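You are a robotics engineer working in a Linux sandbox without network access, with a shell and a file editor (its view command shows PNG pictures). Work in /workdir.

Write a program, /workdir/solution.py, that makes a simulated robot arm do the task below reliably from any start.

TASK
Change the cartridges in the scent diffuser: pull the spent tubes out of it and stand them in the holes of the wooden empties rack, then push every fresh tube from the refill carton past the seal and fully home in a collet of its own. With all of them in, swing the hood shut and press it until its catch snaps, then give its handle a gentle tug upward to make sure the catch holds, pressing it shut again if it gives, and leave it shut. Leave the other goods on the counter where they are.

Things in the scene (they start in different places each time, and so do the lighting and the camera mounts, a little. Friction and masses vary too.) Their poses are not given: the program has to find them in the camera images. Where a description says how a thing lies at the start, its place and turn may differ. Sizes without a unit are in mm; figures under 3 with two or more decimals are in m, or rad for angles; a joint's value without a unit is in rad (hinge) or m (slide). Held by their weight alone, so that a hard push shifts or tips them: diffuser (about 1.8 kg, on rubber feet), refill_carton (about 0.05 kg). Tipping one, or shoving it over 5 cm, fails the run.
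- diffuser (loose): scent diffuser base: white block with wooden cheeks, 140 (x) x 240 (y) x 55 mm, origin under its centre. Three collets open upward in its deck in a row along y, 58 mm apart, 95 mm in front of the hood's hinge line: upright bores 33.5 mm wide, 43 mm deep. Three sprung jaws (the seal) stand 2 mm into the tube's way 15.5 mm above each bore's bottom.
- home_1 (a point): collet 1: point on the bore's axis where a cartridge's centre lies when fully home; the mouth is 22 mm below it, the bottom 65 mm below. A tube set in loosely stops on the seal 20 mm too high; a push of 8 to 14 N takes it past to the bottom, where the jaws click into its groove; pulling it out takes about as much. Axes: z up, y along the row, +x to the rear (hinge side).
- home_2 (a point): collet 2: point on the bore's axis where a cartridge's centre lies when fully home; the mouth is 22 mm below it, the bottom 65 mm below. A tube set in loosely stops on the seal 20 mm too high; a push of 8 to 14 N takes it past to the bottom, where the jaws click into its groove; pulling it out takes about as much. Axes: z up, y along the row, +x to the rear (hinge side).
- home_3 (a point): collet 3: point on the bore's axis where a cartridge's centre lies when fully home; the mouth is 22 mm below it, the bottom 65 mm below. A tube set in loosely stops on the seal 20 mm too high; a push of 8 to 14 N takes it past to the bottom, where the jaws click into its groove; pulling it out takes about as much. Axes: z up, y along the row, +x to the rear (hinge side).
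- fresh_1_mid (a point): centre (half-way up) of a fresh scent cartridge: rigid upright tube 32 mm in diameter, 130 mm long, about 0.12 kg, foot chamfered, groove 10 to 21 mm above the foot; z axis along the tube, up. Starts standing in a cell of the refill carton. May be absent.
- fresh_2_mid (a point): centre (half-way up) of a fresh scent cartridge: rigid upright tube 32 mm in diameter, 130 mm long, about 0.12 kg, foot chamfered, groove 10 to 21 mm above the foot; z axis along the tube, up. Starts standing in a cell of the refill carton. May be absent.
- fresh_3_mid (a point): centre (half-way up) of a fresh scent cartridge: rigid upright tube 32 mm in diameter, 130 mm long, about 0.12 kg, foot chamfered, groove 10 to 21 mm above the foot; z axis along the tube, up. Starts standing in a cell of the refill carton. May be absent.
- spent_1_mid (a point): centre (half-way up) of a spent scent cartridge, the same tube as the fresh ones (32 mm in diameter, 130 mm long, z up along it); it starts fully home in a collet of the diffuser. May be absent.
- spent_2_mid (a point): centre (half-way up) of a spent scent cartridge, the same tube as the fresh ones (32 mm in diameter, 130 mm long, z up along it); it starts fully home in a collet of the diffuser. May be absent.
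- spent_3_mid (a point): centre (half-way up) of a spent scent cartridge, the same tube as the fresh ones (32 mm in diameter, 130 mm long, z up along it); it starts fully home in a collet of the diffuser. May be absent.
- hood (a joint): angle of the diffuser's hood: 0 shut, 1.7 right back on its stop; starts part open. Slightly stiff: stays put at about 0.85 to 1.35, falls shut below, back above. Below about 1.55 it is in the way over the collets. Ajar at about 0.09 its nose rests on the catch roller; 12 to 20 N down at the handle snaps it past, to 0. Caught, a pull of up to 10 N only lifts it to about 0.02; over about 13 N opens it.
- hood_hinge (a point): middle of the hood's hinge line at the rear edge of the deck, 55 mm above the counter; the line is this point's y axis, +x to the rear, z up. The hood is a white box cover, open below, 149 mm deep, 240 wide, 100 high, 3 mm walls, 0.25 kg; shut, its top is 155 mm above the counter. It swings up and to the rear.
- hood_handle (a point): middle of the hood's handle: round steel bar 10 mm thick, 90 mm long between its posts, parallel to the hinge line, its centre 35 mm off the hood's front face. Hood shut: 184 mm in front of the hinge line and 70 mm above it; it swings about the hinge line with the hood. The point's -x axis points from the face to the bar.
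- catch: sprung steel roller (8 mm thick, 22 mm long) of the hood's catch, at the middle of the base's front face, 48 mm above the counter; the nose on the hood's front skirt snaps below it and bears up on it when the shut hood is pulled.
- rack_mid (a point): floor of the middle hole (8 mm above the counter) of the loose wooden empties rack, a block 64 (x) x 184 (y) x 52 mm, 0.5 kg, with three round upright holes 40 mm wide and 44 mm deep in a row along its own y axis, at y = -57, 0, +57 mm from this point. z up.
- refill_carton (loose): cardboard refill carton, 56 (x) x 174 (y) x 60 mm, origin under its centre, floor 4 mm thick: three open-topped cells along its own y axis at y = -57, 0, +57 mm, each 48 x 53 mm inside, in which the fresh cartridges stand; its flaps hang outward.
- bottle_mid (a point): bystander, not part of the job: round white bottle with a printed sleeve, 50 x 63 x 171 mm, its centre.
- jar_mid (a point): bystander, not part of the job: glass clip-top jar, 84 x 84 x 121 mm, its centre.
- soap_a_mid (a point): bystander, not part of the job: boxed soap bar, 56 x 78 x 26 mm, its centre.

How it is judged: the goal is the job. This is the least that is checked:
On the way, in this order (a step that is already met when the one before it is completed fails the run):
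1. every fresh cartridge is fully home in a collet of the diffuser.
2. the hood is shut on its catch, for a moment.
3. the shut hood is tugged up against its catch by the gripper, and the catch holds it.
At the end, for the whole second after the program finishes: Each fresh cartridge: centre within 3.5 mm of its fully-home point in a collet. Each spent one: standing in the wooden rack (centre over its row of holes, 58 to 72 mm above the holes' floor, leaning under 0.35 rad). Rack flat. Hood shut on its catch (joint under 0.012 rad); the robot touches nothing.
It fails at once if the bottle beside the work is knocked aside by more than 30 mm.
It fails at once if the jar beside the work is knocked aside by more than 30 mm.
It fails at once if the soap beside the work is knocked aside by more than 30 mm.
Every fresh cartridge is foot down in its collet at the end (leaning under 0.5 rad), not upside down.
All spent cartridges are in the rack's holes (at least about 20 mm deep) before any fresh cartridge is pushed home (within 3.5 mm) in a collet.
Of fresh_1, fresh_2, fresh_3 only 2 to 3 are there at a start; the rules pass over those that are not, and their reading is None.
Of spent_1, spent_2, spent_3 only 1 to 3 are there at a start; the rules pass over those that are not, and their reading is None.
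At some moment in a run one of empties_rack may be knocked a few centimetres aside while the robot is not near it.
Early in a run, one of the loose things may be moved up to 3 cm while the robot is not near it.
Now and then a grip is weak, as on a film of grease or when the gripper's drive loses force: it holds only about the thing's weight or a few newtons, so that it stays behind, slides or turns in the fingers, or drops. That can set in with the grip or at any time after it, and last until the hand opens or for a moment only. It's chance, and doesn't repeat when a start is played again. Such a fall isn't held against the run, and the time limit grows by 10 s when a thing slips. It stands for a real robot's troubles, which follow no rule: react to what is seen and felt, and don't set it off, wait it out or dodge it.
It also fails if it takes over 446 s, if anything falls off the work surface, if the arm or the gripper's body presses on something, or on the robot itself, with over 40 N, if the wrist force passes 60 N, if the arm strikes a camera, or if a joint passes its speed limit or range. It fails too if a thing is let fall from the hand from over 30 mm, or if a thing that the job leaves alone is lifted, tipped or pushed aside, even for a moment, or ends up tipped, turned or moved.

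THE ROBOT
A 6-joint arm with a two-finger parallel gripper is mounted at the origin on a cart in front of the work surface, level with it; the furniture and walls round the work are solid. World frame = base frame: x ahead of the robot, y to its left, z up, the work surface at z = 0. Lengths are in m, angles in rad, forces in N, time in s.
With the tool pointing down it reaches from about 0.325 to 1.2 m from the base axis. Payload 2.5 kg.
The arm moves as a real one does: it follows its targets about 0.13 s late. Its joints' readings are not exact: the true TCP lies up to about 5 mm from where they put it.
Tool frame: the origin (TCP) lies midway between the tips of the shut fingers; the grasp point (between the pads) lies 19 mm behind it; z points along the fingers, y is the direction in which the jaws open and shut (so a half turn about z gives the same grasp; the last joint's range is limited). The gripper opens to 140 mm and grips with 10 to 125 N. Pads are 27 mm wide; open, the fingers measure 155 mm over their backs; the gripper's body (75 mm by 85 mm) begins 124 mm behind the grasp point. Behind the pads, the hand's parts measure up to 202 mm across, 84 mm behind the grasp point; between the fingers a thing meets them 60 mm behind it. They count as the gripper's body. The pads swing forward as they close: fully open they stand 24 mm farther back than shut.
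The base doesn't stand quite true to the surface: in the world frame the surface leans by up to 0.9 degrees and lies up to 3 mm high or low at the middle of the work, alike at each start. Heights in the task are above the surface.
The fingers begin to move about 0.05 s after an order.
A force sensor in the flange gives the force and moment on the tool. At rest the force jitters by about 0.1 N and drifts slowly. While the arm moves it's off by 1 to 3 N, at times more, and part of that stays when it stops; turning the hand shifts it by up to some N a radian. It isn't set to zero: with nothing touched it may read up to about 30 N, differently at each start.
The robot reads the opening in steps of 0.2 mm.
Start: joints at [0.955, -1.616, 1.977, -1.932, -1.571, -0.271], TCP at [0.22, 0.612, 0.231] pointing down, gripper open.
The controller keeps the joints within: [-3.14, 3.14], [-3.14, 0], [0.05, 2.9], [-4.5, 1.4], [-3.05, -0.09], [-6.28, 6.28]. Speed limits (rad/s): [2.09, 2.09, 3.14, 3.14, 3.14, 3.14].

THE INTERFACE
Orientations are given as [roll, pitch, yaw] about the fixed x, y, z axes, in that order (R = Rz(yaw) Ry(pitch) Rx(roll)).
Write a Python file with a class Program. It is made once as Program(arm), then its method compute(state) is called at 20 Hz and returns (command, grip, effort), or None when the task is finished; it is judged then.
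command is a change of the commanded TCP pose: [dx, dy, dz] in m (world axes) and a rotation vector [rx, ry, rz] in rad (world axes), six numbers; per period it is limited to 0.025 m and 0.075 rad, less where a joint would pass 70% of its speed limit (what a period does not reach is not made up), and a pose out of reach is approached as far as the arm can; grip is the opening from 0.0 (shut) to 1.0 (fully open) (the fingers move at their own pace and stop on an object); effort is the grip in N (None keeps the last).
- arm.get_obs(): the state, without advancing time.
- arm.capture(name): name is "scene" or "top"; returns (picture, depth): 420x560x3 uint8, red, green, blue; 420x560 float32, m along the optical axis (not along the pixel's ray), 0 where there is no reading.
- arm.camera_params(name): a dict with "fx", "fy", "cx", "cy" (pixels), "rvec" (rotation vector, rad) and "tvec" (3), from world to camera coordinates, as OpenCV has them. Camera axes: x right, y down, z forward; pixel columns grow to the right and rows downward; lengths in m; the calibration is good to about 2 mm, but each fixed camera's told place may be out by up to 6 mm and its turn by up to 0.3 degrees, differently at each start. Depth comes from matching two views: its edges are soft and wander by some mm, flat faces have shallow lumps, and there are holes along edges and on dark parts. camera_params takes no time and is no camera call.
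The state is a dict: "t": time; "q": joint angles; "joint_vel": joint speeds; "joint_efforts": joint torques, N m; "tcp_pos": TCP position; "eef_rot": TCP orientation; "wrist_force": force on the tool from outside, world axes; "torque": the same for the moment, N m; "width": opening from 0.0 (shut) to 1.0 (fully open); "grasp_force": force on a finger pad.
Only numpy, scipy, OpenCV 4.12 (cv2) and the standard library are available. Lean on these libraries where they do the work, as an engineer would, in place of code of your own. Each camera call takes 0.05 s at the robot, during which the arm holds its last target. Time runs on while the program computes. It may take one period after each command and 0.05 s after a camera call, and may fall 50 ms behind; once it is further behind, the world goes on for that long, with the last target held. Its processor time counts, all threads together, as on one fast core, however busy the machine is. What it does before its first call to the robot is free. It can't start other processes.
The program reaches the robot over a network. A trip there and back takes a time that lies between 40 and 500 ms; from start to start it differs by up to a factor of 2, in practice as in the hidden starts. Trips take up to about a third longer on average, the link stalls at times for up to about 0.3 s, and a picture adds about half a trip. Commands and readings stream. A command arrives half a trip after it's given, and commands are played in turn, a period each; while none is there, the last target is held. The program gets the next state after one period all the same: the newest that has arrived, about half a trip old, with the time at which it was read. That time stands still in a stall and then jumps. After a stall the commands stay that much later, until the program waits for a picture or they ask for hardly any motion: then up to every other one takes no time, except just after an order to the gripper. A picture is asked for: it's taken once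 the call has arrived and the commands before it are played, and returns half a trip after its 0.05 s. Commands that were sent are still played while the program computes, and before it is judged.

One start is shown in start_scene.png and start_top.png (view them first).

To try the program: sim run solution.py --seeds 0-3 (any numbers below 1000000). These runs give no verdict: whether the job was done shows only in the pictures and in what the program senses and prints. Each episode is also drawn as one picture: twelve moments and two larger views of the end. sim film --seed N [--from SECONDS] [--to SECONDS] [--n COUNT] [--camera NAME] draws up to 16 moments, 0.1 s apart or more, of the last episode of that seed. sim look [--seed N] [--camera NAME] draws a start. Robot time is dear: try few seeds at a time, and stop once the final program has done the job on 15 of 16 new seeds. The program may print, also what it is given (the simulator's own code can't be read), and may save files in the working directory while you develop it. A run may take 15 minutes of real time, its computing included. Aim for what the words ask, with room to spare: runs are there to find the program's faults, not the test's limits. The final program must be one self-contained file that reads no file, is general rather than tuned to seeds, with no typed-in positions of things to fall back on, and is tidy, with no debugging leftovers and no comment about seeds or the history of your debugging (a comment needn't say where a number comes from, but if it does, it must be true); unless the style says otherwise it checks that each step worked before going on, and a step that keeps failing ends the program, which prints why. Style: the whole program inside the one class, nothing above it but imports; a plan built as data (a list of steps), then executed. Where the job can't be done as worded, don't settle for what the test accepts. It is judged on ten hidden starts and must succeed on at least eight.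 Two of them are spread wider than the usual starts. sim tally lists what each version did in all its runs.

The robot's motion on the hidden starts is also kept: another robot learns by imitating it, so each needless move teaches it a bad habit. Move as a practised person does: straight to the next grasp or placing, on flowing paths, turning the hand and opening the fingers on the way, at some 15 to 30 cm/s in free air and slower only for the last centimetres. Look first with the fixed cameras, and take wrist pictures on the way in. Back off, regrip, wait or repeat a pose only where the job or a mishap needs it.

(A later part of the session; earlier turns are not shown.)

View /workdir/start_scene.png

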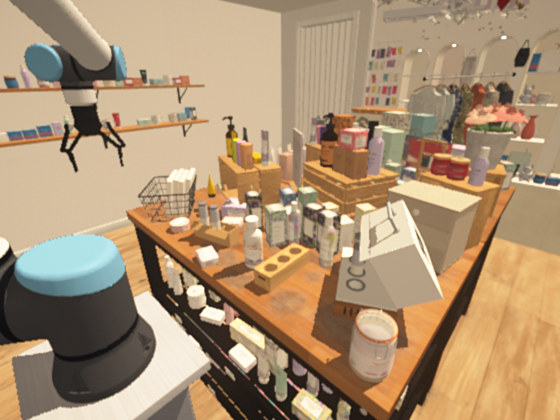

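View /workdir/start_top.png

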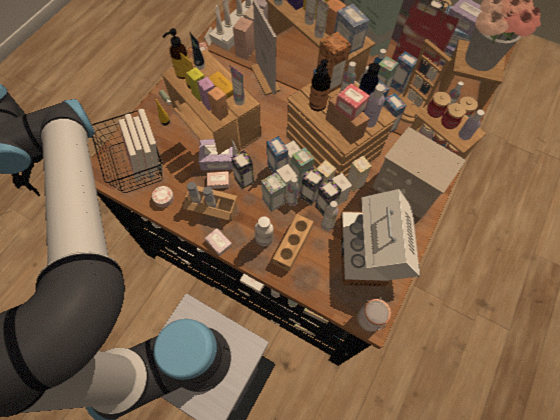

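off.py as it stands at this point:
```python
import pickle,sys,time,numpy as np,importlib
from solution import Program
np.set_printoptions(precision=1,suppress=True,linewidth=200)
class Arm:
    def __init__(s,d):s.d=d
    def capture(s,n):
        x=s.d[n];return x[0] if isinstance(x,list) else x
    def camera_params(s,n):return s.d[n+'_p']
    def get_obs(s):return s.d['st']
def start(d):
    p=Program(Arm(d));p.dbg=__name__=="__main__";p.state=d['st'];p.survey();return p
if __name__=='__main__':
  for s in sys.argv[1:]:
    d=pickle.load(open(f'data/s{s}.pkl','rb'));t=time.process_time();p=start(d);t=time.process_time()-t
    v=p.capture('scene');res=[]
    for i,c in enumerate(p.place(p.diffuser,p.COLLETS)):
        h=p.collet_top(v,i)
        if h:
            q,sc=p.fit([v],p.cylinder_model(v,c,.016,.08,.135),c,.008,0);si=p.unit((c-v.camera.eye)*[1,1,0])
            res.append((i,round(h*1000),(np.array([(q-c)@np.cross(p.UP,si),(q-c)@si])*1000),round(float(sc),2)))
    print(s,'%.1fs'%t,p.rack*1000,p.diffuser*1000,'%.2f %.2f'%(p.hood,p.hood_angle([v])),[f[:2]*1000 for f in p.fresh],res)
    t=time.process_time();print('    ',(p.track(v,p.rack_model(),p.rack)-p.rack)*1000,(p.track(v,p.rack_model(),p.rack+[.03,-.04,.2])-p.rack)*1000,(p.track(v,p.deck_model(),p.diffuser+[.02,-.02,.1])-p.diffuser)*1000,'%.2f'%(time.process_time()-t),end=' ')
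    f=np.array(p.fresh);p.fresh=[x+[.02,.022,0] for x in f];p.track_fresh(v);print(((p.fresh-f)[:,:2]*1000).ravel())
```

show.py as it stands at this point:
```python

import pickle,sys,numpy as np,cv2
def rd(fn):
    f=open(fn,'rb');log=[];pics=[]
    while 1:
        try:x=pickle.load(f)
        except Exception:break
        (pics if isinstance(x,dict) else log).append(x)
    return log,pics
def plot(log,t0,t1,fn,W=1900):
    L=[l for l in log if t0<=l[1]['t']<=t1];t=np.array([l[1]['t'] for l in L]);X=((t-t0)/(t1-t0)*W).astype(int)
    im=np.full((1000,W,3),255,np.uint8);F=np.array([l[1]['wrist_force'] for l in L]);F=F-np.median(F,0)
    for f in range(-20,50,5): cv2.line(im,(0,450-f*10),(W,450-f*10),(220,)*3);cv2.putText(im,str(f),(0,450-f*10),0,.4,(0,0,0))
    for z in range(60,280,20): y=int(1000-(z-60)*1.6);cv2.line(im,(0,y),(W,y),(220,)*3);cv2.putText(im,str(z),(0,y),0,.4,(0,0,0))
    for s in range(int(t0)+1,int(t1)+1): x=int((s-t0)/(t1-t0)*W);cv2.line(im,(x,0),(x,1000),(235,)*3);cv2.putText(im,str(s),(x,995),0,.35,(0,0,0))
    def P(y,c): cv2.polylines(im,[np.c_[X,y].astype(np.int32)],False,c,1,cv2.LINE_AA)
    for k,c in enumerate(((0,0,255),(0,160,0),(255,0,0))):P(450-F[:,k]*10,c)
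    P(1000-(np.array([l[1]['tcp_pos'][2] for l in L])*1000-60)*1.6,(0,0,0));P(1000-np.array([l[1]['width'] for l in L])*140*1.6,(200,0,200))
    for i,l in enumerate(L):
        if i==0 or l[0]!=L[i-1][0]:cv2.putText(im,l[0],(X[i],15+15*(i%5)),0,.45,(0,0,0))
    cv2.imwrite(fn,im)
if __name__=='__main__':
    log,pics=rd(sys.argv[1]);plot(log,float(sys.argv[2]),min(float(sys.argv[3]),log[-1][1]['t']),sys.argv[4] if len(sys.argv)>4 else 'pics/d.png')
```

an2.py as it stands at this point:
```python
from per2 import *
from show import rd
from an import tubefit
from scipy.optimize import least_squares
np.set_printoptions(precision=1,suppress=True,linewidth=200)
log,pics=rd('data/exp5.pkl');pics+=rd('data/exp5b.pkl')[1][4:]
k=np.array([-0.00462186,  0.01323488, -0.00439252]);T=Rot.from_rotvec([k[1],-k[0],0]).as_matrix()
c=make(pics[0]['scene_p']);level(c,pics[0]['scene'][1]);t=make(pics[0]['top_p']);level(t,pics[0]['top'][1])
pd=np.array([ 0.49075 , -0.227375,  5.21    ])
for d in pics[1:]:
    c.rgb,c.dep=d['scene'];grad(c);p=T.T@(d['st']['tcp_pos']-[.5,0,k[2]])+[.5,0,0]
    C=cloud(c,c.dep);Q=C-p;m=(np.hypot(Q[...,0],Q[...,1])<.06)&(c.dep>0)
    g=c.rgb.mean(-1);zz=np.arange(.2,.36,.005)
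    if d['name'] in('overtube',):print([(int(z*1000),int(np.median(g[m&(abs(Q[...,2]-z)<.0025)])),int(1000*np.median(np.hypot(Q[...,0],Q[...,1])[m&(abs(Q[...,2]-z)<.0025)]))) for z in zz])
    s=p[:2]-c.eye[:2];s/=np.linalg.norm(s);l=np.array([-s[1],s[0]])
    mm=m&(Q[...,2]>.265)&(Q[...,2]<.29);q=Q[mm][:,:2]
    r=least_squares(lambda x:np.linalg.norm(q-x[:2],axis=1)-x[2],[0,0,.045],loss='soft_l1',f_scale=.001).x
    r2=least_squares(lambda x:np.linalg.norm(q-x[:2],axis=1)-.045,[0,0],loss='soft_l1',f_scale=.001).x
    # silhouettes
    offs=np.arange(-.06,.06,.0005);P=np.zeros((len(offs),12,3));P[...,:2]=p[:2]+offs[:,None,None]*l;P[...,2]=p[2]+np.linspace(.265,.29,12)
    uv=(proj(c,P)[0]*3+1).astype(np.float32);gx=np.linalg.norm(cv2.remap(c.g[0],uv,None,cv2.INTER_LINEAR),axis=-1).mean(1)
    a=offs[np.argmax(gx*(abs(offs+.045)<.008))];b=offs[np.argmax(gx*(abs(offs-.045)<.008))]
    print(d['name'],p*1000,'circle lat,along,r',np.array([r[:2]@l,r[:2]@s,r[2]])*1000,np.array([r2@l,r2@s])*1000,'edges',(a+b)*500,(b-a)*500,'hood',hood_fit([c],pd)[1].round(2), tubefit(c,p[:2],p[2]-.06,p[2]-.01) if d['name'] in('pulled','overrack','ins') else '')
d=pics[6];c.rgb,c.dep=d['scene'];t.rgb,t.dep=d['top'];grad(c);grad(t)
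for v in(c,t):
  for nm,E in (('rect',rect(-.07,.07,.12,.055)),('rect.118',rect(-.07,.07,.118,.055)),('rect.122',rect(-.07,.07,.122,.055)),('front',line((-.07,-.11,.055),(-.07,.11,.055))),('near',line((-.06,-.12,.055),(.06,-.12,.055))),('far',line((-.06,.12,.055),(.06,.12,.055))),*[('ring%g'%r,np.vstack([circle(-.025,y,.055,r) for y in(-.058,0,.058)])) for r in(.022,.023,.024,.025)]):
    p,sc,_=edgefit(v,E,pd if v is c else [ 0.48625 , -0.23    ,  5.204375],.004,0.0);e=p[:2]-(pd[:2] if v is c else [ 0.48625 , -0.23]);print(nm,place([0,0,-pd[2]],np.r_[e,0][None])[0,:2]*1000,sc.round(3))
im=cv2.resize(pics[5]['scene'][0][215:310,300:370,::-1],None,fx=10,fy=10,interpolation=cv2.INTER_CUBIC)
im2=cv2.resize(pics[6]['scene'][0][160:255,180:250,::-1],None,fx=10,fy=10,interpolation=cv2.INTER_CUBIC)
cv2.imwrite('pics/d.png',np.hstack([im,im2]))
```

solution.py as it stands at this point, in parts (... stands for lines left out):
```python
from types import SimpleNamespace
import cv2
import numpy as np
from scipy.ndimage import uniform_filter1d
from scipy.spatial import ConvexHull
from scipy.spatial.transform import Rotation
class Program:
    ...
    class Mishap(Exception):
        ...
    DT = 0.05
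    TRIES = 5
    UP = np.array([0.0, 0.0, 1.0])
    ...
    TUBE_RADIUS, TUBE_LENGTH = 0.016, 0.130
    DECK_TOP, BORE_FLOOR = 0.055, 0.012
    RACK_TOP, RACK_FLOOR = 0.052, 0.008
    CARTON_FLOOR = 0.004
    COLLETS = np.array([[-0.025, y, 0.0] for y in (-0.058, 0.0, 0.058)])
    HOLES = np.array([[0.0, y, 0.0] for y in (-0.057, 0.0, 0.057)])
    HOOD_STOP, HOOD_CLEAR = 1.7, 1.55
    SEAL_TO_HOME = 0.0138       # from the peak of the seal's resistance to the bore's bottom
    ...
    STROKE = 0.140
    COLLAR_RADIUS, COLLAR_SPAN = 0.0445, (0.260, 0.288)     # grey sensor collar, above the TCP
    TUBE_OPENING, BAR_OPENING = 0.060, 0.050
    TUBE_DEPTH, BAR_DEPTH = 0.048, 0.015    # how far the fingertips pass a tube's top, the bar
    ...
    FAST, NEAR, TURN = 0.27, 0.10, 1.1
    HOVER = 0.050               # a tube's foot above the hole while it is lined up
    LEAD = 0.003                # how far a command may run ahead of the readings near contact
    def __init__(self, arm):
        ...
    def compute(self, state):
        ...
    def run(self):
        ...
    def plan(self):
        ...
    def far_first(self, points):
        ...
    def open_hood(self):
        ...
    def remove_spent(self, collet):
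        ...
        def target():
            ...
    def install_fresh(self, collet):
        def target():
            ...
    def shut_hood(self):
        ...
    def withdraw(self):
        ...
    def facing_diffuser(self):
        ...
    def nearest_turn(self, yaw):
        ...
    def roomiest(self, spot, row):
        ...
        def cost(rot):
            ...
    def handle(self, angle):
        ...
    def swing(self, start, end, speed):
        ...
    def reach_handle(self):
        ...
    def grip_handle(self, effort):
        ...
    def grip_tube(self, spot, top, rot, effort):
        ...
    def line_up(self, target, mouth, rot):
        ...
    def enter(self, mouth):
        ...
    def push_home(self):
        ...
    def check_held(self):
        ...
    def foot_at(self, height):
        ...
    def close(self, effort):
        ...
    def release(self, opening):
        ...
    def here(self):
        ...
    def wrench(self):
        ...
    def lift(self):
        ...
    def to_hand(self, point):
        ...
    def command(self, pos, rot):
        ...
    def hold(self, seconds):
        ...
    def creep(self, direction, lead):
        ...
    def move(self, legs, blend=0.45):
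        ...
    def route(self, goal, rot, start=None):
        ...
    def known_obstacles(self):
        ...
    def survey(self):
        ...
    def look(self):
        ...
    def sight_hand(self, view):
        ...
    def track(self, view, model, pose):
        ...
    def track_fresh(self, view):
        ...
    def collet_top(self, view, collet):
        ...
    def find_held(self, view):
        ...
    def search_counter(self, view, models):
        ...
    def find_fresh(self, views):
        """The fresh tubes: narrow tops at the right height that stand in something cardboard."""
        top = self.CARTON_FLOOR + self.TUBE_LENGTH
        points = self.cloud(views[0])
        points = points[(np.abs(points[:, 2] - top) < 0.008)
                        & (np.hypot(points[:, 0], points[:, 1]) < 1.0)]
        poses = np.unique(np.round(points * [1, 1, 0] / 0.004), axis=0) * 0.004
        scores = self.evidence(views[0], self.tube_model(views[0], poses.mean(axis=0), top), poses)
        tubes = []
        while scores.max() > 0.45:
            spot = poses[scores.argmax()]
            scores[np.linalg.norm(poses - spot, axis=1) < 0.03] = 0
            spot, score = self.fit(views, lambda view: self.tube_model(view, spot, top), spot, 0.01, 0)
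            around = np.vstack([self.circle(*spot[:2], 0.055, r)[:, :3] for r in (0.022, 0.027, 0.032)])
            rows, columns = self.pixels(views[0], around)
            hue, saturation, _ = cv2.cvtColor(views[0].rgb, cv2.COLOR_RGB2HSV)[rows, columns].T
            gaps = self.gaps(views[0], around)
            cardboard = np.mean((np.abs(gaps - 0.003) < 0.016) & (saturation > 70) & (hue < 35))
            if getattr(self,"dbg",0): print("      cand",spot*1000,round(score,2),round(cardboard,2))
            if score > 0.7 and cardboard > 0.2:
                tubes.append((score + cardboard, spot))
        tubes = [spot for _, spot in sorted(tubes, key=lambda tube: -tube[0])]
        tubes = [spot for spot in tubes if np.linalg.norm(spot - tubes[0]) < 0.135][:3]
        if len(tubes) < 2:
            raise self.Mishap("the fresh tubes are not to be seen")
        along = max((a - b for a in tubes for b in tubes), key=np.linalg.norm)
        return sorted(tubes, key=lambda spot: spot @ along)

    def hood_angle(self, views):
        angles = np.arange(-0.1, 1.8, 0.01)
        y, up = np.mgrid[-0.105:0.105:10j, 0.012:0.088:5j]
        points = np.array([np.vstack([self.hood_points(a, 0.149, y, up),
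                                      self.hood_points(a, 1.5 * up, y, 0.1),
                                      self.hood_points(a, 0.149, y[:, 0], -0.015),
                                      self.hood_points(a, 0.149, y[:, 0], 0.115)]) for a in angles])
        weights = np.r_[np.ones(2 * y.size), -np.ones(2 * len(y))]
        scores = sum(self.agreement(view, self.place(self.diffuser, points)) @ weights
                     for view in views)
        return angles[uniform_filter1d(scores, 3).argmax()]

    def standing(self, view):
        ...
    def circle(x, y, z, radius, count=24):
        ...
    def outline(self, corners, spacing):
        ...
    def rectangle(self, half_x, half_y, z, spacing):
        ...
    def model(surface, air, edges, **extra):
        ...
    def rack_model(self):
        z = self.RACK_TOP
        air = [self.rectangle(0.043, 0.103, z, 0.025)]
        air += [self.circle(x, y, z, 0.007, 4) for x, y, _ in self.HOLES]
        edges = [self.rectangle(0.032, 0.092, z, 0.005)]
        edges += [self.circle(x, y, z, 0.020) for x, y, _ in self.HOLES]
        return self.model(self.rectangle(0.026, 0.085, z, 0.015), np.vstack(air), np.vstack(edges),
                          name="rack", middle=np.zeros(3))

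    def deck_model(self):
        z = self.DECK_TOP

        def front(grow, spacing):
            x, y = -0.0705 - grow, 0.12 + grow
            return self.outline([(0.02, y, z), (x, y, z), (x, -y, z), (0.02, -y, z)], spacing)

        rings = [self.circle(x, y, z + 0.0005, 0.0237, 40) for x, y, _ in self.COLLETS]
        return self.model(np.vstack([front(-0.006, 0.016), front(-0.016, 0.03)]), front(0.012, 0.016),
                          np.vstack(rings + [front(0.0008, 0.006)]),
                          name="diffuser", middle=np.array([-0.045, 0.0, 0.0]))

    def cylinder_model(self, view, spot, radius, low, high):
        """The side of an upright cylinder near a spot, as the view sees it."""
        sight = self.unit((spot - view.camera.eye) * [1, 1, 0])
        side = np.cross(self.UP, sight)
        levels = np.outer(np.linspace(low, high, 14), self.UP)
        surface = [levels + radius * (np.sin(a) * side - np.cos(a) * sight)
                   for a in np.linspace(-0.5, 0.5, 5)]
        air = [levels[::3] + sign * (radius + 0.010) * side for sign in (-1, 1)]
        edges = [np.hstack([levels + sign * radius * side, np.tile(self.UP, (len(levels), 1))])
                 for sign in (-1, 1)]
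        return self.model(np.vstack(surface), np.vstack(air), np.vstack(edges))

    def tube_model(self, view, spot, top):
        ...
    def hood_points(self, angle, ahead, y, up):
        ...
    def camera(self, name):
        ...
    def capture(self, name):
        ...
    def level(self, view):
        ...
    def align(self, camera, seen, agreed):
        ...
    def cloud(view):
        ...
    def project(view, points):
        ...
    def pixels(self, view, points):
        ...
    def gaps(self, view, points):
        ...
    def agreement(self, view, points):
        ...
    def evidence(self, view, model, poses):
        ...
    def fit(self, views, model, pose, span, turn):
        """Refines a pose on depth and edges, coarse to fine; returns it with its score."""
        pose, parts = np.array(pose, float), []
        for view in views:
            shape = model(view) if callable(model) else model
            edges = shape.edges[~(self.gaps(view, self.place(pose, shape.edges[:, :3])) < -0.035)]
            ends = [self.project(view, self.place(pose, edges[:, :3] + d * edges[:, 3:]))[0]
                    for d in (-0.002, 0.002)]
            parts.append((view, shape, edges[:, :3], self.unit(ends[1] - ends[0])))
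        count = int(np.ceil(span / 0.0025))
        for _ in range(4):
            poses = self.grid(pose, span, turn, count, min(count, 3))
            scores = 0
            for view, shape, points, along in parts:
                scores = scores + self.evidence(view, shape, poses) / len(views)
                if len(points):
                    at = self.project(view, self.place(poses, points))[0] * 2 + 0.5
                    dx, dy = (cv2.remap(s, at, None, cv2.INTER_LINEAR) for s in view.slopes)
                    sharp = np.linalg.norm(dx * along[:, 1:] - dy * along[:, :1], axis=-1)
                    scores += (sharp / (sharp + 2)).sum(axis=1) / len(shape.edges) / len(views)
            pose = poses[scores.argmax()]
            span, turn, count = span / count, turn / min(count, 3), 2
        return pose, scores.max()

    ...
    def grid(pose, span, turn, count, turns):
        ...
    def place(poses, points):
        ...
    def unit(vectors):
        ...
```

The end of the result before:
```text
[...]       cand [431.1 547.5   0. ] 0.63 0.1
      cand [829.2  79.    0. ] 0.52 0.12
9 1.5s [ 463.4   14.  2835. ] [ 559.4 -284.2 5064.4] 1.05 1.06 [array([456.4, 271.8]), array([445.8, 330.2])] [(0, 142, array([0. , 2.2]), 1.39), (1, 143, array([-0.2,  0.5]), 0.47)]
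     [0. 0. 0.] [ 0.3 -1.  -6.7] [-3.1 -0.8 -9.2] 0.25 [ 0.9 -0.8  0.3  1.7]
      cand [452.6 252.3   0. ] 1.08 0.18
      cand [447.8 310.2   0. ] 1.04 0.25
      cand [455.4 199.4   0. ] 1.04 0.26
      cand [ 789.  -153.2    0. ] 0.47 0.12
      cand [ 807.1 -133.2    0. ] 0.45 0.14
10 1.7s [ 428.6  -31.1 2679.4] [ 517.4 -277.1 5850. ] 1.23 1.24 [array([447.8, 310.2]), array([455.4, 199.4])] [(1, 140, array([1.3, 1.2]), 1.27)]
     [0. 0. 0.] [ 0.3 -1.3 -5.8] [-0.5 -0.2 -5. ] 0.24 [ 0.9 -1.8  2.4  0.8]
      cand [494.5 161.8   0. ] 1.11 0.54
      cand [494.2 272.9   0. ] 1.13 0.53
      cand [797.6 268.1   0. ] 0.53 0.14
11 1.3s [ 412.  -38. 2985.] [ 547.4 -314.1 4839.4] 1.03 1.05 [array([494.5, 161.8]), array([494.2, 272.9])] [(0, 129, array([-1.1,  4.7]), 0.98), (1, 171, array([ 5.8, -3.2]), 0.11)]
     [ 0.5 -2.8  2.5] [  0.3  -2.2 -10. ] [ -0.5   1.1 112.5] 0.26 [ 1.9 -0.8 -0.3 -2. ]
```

```bash
cd /workdir; python3 - <<'E'
s=open('solution.py').read()
def rep(a,b):
    global s
    assert a in s,a
    s=s.replace(a,b)
rep("y[:, 0], -0.015)","y[:, 0], -0.035)")
rep("""        edges = [self.rectangle(0.032, 0.092, z, 0.005)]
""","""        surface = [self.rectangle(0.026, 0.085, z, 0.015), self.rectangle(0.032, 0.092, z / 2, 0.02)]
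        edges = [self.rectangle(0.032, 0.092, z, 0.005), self.rectangle(0.032, 0.092, 0, 0.012)]
        edges += [self.outline([(x, y, 0), (x, y, z)], 0.005)
                  for x in (-0.032, 0.032) for y in (-0.092, 0.092)]
""")
rep("""self.model(self.rectangle(0.026, 0.085, z, 0.015), np.vstack(air)""","self.model(np.vstack(surface), np.vstack(air)")
rep("""        return self.model(np.vstack([front(-0.006, 0.016), front(-0.016, 0.03)]), front(0.012, 0.016),
""","""        surface = [front(-0.006, 0.016), front(-0.016, 0.03), front(0, 0.025)]
        surface[-1][:, 2] = z / 2
        return self.model(np.vstack(surface), front(0.012, 0.016),
""")
rep("""        for _ in range(4):
            poses = self.grid(pose, span, turn, count, min(count, 3))""","""        for _ in range(6):
            poses = self.grid(pose, span, turn, count, min(count, 3))""")
rep("span, turn, count = span / count, turn / min(count, 3), 2","span, turn, count = 1.3 * span / count, 1.3 * turn / min(count, 3), 2")
rep("count = int(np.ceil(span / 0.0025))","count = int(np.ceil(span / 0.003))")
rep("""        points = points[(np.abs(points[:, 2] - top) < 0.008)
""","""        taller = points[points[:, 2] > top + 0.018]
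        points = points[(np.abs(points[:, 2] - top) < 0.008)
""")
rep("""            if getattr(self,"dbg",0): print("      cand",spot*1000,round(score,2),round(cardboard,2))
            if score > 0.7 and cardboard > 0.2:""","""            above = np.sum(np.linalg.norm((taller - spot)[:, :2], axis=1) < 0.025)
            if getattr(self,"dbg",0) and score>.62: print("      cand",spot*1000,round(score,2),above,round(cardboard,2))
            if score > 0.78 and cardboard > 0.1 and above < 4:""")
rep("np.abs(gaps - 0.003) < 0.016","np.abs(gaps - 0.008) < 0.022")
open('solution.py','w').write(s)
E
OMP_NUM_THREADS=1 python3 off.py 0 1 2 3 4 5 6 7 8 9 10 11 | awk '!/cand/ || $NF>0.03'
cat > off2.py <<'E'
from off import *
from show import rd
from scipy.spatial.transform import Rotation
log,pics=rd('data/exp5.pkl')
p=start(pics[0])
for d in pics[1:]:
    p.arm.d=d;p.state=d['st'];p.pos=p.here();p.rot=p.tilt.inv()*Rotation.from_euler('xyz',d['st']['eef_rot'])
    t=time.process_time();g=p.look()
    try:
        while 1:next(g)
    except StopIteration as e:v=e.value
    print(d['name'],'%.2f'%(time.process_time()-t),p.hood.round(2),p.rack*1000,p.diffuser*1000,p.sightings[-1][1]*1000,[p.collet_top(v,i) for i in range(3)])
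    if d['name'] in('pulled','overrack'):
        p.reach=.088;print((p.find_held(v)-p.pos)*1000,p.reach,(p.place(p.diffuser,p.COLLETS)[1]-p.pos)*1000)
        p.reach=.068;p.find_held(v);print(p.reach);p.reach=None
E
OMP_NUM_THREADS=1 python3 off2.py
```

```text
      cand [459.6 134.1   0. ] 1.13 0 0.57
      cand [452.6 194.9   0. ] 1.12 0 0.42
      cand [438.7 243.1   0. ] 1.03 0 0.57
      cand [ 793.3 -163.2    0. ] 0.7 0 0.1
      cand [ 506.5 -147.8    0. ] 0.73 79 0.06
0 2.4s [ 460.3    3.  1202.6] [ 557.5 -333.7 5039.8] 1.25 1.25 [array([438.7, 243.1]), array([452.6, 194.9]), array([459.6, 134.1])] [(0, 142, array([-0.9,  3.5]), 1.42), (2, 141, array([-0.3,  2.3]), 1.06)]
     [0. 0. 0.] [ 0.1 -0.9 10.7] [ 0.5  0.1 -4.4] 0.35 [ 2.2  6.4  0.   0.  -0.6  0.9]
      cand [553.4 -40.1   0. ] 0.96 0 0.46
      cand [529.7 -92.    0. ] 1.19 0 0.54
      cand [ 786.8 -156.1    0. ] 0.71 0 0.11
      cand [618.2  16.4   0. ] 0.84 8 0.11
      cand [600.6  53.1   0. ] 0.71 0 0.04
1 1.9s [489.  236.  323.5] [ 566.1 -280.3 5077.7] 0.98 1.01 [array([553.4, -40.1]), array([529.7, -92. ])] [(0, 132, array([-0.5,  7.3]), 1.25), (1, 170, array([ 0.5, 10.9]), 0.38), (2, 174, array([1.3, 8.8]), 0.39)]
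     [0. 0. 0.] [-0.3  3.6  6.6] [0.3 0.3 9.5] 0.34 [2.3 1.5 2.6 1.7]
      cand [442.5 -42.9   0. ] 1.11 0 0.46
      cand [464.1  13.5   0. ] 1.06 0 0.46
      cand [422.9 -88.3   0. ] 1.12 0 0.49
      cand [ 792.6 -160.4    0. ] 0.73 0 0.1
      cand [621.  16.   0.] 0.63 10 0.12
      cand [599.7  53.7   0. ] 0.73 0 0.04
      cand [464.1 510.6   0. ] 0.69 75 0.08
2 1.7s [457.4 268.6 758.2] [ 566.  -350.9 4882.5] 1.20 1.20 [array([464.1,  13.5]), array([442.5, -42.9]), array([422.9, -88.3])] [(0, 143, array([-1.5,  0.5]), 1.45), (2, 138, array([-0.6,  4.6]), 0.53)]
     [0. 0. 0.] [ 0.8 -0.2  9.2] [-0.1 -0.2 -0.3] 0.34 [ 0.6 -2.4 -1.3 -5.3 -0.2 -3.2]
      cand [471.2 270.1   0. ] 0.92 0 0.5
      cand [488.3 219.3   0. ] 1.13 0 0.5
      cand [444.3 325.1   0. ] 1.09 0 0.49
      cand [649.9 -27.1   0. ] 0.69 14 0.04
      cand [616.1   7.9   0. ] 0.72 6 0.07
3 2.0s [ 439.5   53.8 2558.4] [ 479.4 -260.7 5388. ] 1.02 1.02 [array([444.3, 325.1]), array([471.2, 270.1]), array([488.3, 219.3])] [(0, 142, array([-0.4,  1.4]), 1.25), (1, 140, array([2. , 5.6]), 0.62), (2, 142, array([-1.1,  0.6]), 0.55)]
     [0. 0. 0.] [  1.    0.2 -16.5] [-0.4 -0.2  2. ] 0.34 [ 5.6  1.7  1.6 -0.1  2.9  1.9]
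      cand [449.4 241.1   0. ] 1.08 0 0.54
      cand [441.9 352.2   0. ] 0.92 0 0.65
      cand [ 588.6 -146.1    0. ] 1.03 45 0.14
      cand [608.9   9.5   0. ] 0.67 13 0.06
      cand [529.6 -39.5   0. ] 0.89 78 0.04
4 2.1s [ 444.7    9.2 3058.9] [ 513.9 -269.  5640.1] 1.14 1.18 [array([441.9, 352.2]), array([449.4, 241.1])] [(0, 143, array([-0.3, -1. ]), 1.37), (1, 141, array([ 0.6, -1.7]), 1.07), (2, 142, array([-0. , -0.5]), 1.07)]
     [0. 0. 0.] [-0.4 -1.5  2.6] [-1.2 -0.9  4.7] 0.34 [ 3.4  0.   3.6 -2.4]
      cand [491.9  -8.3   0. ] 1.15 0 0.61
      cand [499.7 -58.    0. ] 1.18 0 0.54
      cand [ 594.5 -141.3    0. ] 1.07 37 0.1
      cand [491.1  53.7   0. ] 1.12 0 0.56
      cand [617.7   9.5   0. ] 0.86 13 0.12
      cand [587.  100.2   0. ] 0.7 0 0.06
      cand [559.9  72.3   0. ] 0.65 0 0.11
      cand [597.9  48.8   0. ] 0.76 0 0.06
5 2.2s [ 438.5  327.5 1708.9] [ 487.9 -230.3 5208. ] 1.28 1.28 [array([491.1,  53.7]), array([491.9,  -8.3]), array([499.7, -58. ])] [(1, 141, array([-0.2,  1.3]), 1.57)]
     [0. 0. 0.] [-0.3  0.6  4.1] [0.1 0.  0.2] 0.36 [ 0.7 -0.1  1.1  0.9  0.7 -0.7]
      cand [509.7 122.4   0. ] 1.06 0 0.54
      cand [ 593.7 -138.1    0. ] 0.82 47 0.15
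      cand [509.1 239.8   0. ] 0.99 0 0.61
      cand [619.1  13.1   0. ] 0.75 18 0.08
6 1.8s [ 437.4  -61.7 2533.8] [ 498.3 -250.2 5314.3] 1.03 1.03 [array([509.1, 239.8]), array([509.7, 122.4])] [(0, 176, array([-2.3, -4.1]), 0.24), (1, 176, array([-3.3,  1.4]), 0.23), (2, 139, array([-0.8,  6.8]), 0.78)]
     [0. 0. 0.] [ 1.   0.2 -6.7] [ -0.3  -0.1 -10.1] 0.36 [0.  2.9 0.8 0.7]
      cand [477.3  59.8   0. ] 1.09 0 0.35
      cand [502.8   9.2   0. ] 1.17 0 0.31
      cand [618.1  12.9   0. ] 0.83 14 0.14
      cand [440.6 108.1   0. ] 1.07 0 0.47
      cand [ 789.9 -160.3    0. ] 0.65 0 0.1
      cand [571.8 -59.2   0. ] 0.85 89 0.07
7 1.9s [ 449.3  226.3 1059.6] [ 546.4 -331.4 5362.9] 1.06 1.07 [array([502.8,   9.2]), array([477.3,  59.8]), array([440.6, 108.1])] [(0, 144, array([-0.7, -2.2]), 1.29), (1, 143, array([ 0.1, -2. ]), 0.82), (2, 141, array([-1.5,  0.3]), 0.88)]
     [0. 0. 0.] [   2.4   -0.8 -111.6] [-0.1 -0.1 -3. ] 0.31 [0.6 0.4 2.7 0.7 1.9 1.3]
      cand [456.6 222.3   0. ] 1.06 0 0.54
      cand [438.6 267.6   0. ] 1.12 0 0.64
      cand [599.8  49.2   0. ] 0.78 0 0.04
      cand [618.8  10.    0. ] 0.73 12 0.14
      cand [ 807.7 -171.8    0. ] 0.65 0 0.11
8 1.6s [ 423.4   58.5 1838.4] [ 473.8 -240.6 5518.8] 1.02 1.02 [array([456.6, 222.3]), array([438.6, 267.6])] [(0, 173, array([ 7.8, -9.7]), 0.18), (1, 140, array([1.2, 7.9]), 1.16), (2, 138, array([0.7, 6.6]), 0.71)]
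     [0. 0. 0.] [-0.2 -0.6  5. ] [2.5 2.1 7.1] 0.34 [ 0.  -0.1  1.8  5.5]
      cand [447.1 332.1   0. ] 1.15 0 0.51
      cand [457. 273.   0.] 1.15 0 0.65
      cand [618.9  11.6   0. ] 0.73 14 0.1
      cand [ 793.4 -159.1    0. ] 0.7 0 0.07
      cand [432.5 546.1   0. ] 0.64 49 0.11
      cand [540.6 -67.4   0. ] 0.78 66 0.07
9 1.6s [ 464.    14.3 2839.7] [ 556.9 -284.3 5049.9] 1.06 1.07 [array([447.1, 332.1]), array([457., 273.])] [(0, 136, array([-1.4,  5.1]), 1.39), (1, 141, array([-0.6,  3.5]), 0.47), (2, 169, array([ 3.8, -9.5]), 0.3)]
     [0. 0. 0.] [ 0.2 -0.6  8.4] [ 3.1  1.  26. ] 0.35 [-0.4  1.3 -1.1 -1.3]
      cand [456.2 200.    0. ] 1.1 0 0.47
      cand [445.7 306.4   0. ] 1.11 0 0.39
      cand [454.  251.6   0. ] 1.12 0 0.31
      cand [ 591.5 -139.5    0. ] 0.97 33 0.08
10 2.0s [ 429.3  -30.9 2677. ] [ 517.  -277.  5847.1] 1.25 1.26 [array([445.7, 306.4]), array([454. , 251.6]), array([456.2, 200. ])] [(1, 140, array([0.6, 1.3]), 1.27)]
     [0. 0. 0.] [ 0.1 -1.6 -8.5] [-0.1 -0.7 -5.8] 0.35 [ 1.9  3.4  1.2 -0.5  0.  -0.5]
      cand [494.5 163.6   0. ] 1.06 0 0.61
      cand [494.1 270.4   0. ] 1.13 0 0.69
      cand [612.   10.4   0. ] 0.8 18 0.06
      cand [ 783.6 -159.2    0. ] 0.68 0 0.07
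      cand [453.6 505.5   0. ] 0.74 55 0.07
11 1.6s [ 412.   -37.8 2987.1] [ 547.1 -312.1 4848.7] 1.06 1.09 [array([494.5, 163.6]), array([494.1, 270.4])] [(0, 128, array([-4. ,  4.2]), 0.98)]
     [ 1.8 -3.7  2.5] [ 1.8 -3.4  5.3] [-0.6  1.9 42.6] 0.39 [ 1.4 -5.8  0.4 -0.7]
handle 0.33 1.29 [ 438.8  326.6 1725.1] [ 488.3 -229.5 5204.8] [-0.1 -2.2] [None, 0.14172914742994383, None]
opened 0.38 1.6 [ 436.2  327.8 1735.4] [ 488.3 -229.5 5204.8] [-0.2  0.6] [None, 0.14231024722495506, None]
overtube 0.37 1.69 [ 436.2  327.8 1735.4] [ 488.3 -229.5 5204.8] [0. 0.] [None, 0.14174509033088134, None]
around 0.42 1.69 [ 495.3  308.8 1738.9] [ 488.3 -229.5 5204.8] [-2.6  1.4] [None, 0.1422025946570381, None]
pulled 0.39 1.69 [ 495.3  308.8 1738.9] [ 488.3 -229.5 5204.8] [-0.6  0.4] [None, None, None]
[  0.2  -0.  -88. ] 0.088 [  -0.    -0.9 -164.9]
0.08900000000000005
overrack 0.40 1.69 [ 495.3  308.8 1738.9] [ 488.3 -229.5 5204.8] [ 0.8 -1. ] [None, None, None]
[ -3.5   0.6 -88. ] 0.088 [  37.6 -535.2 -160. ]
0.09600000000000006
```

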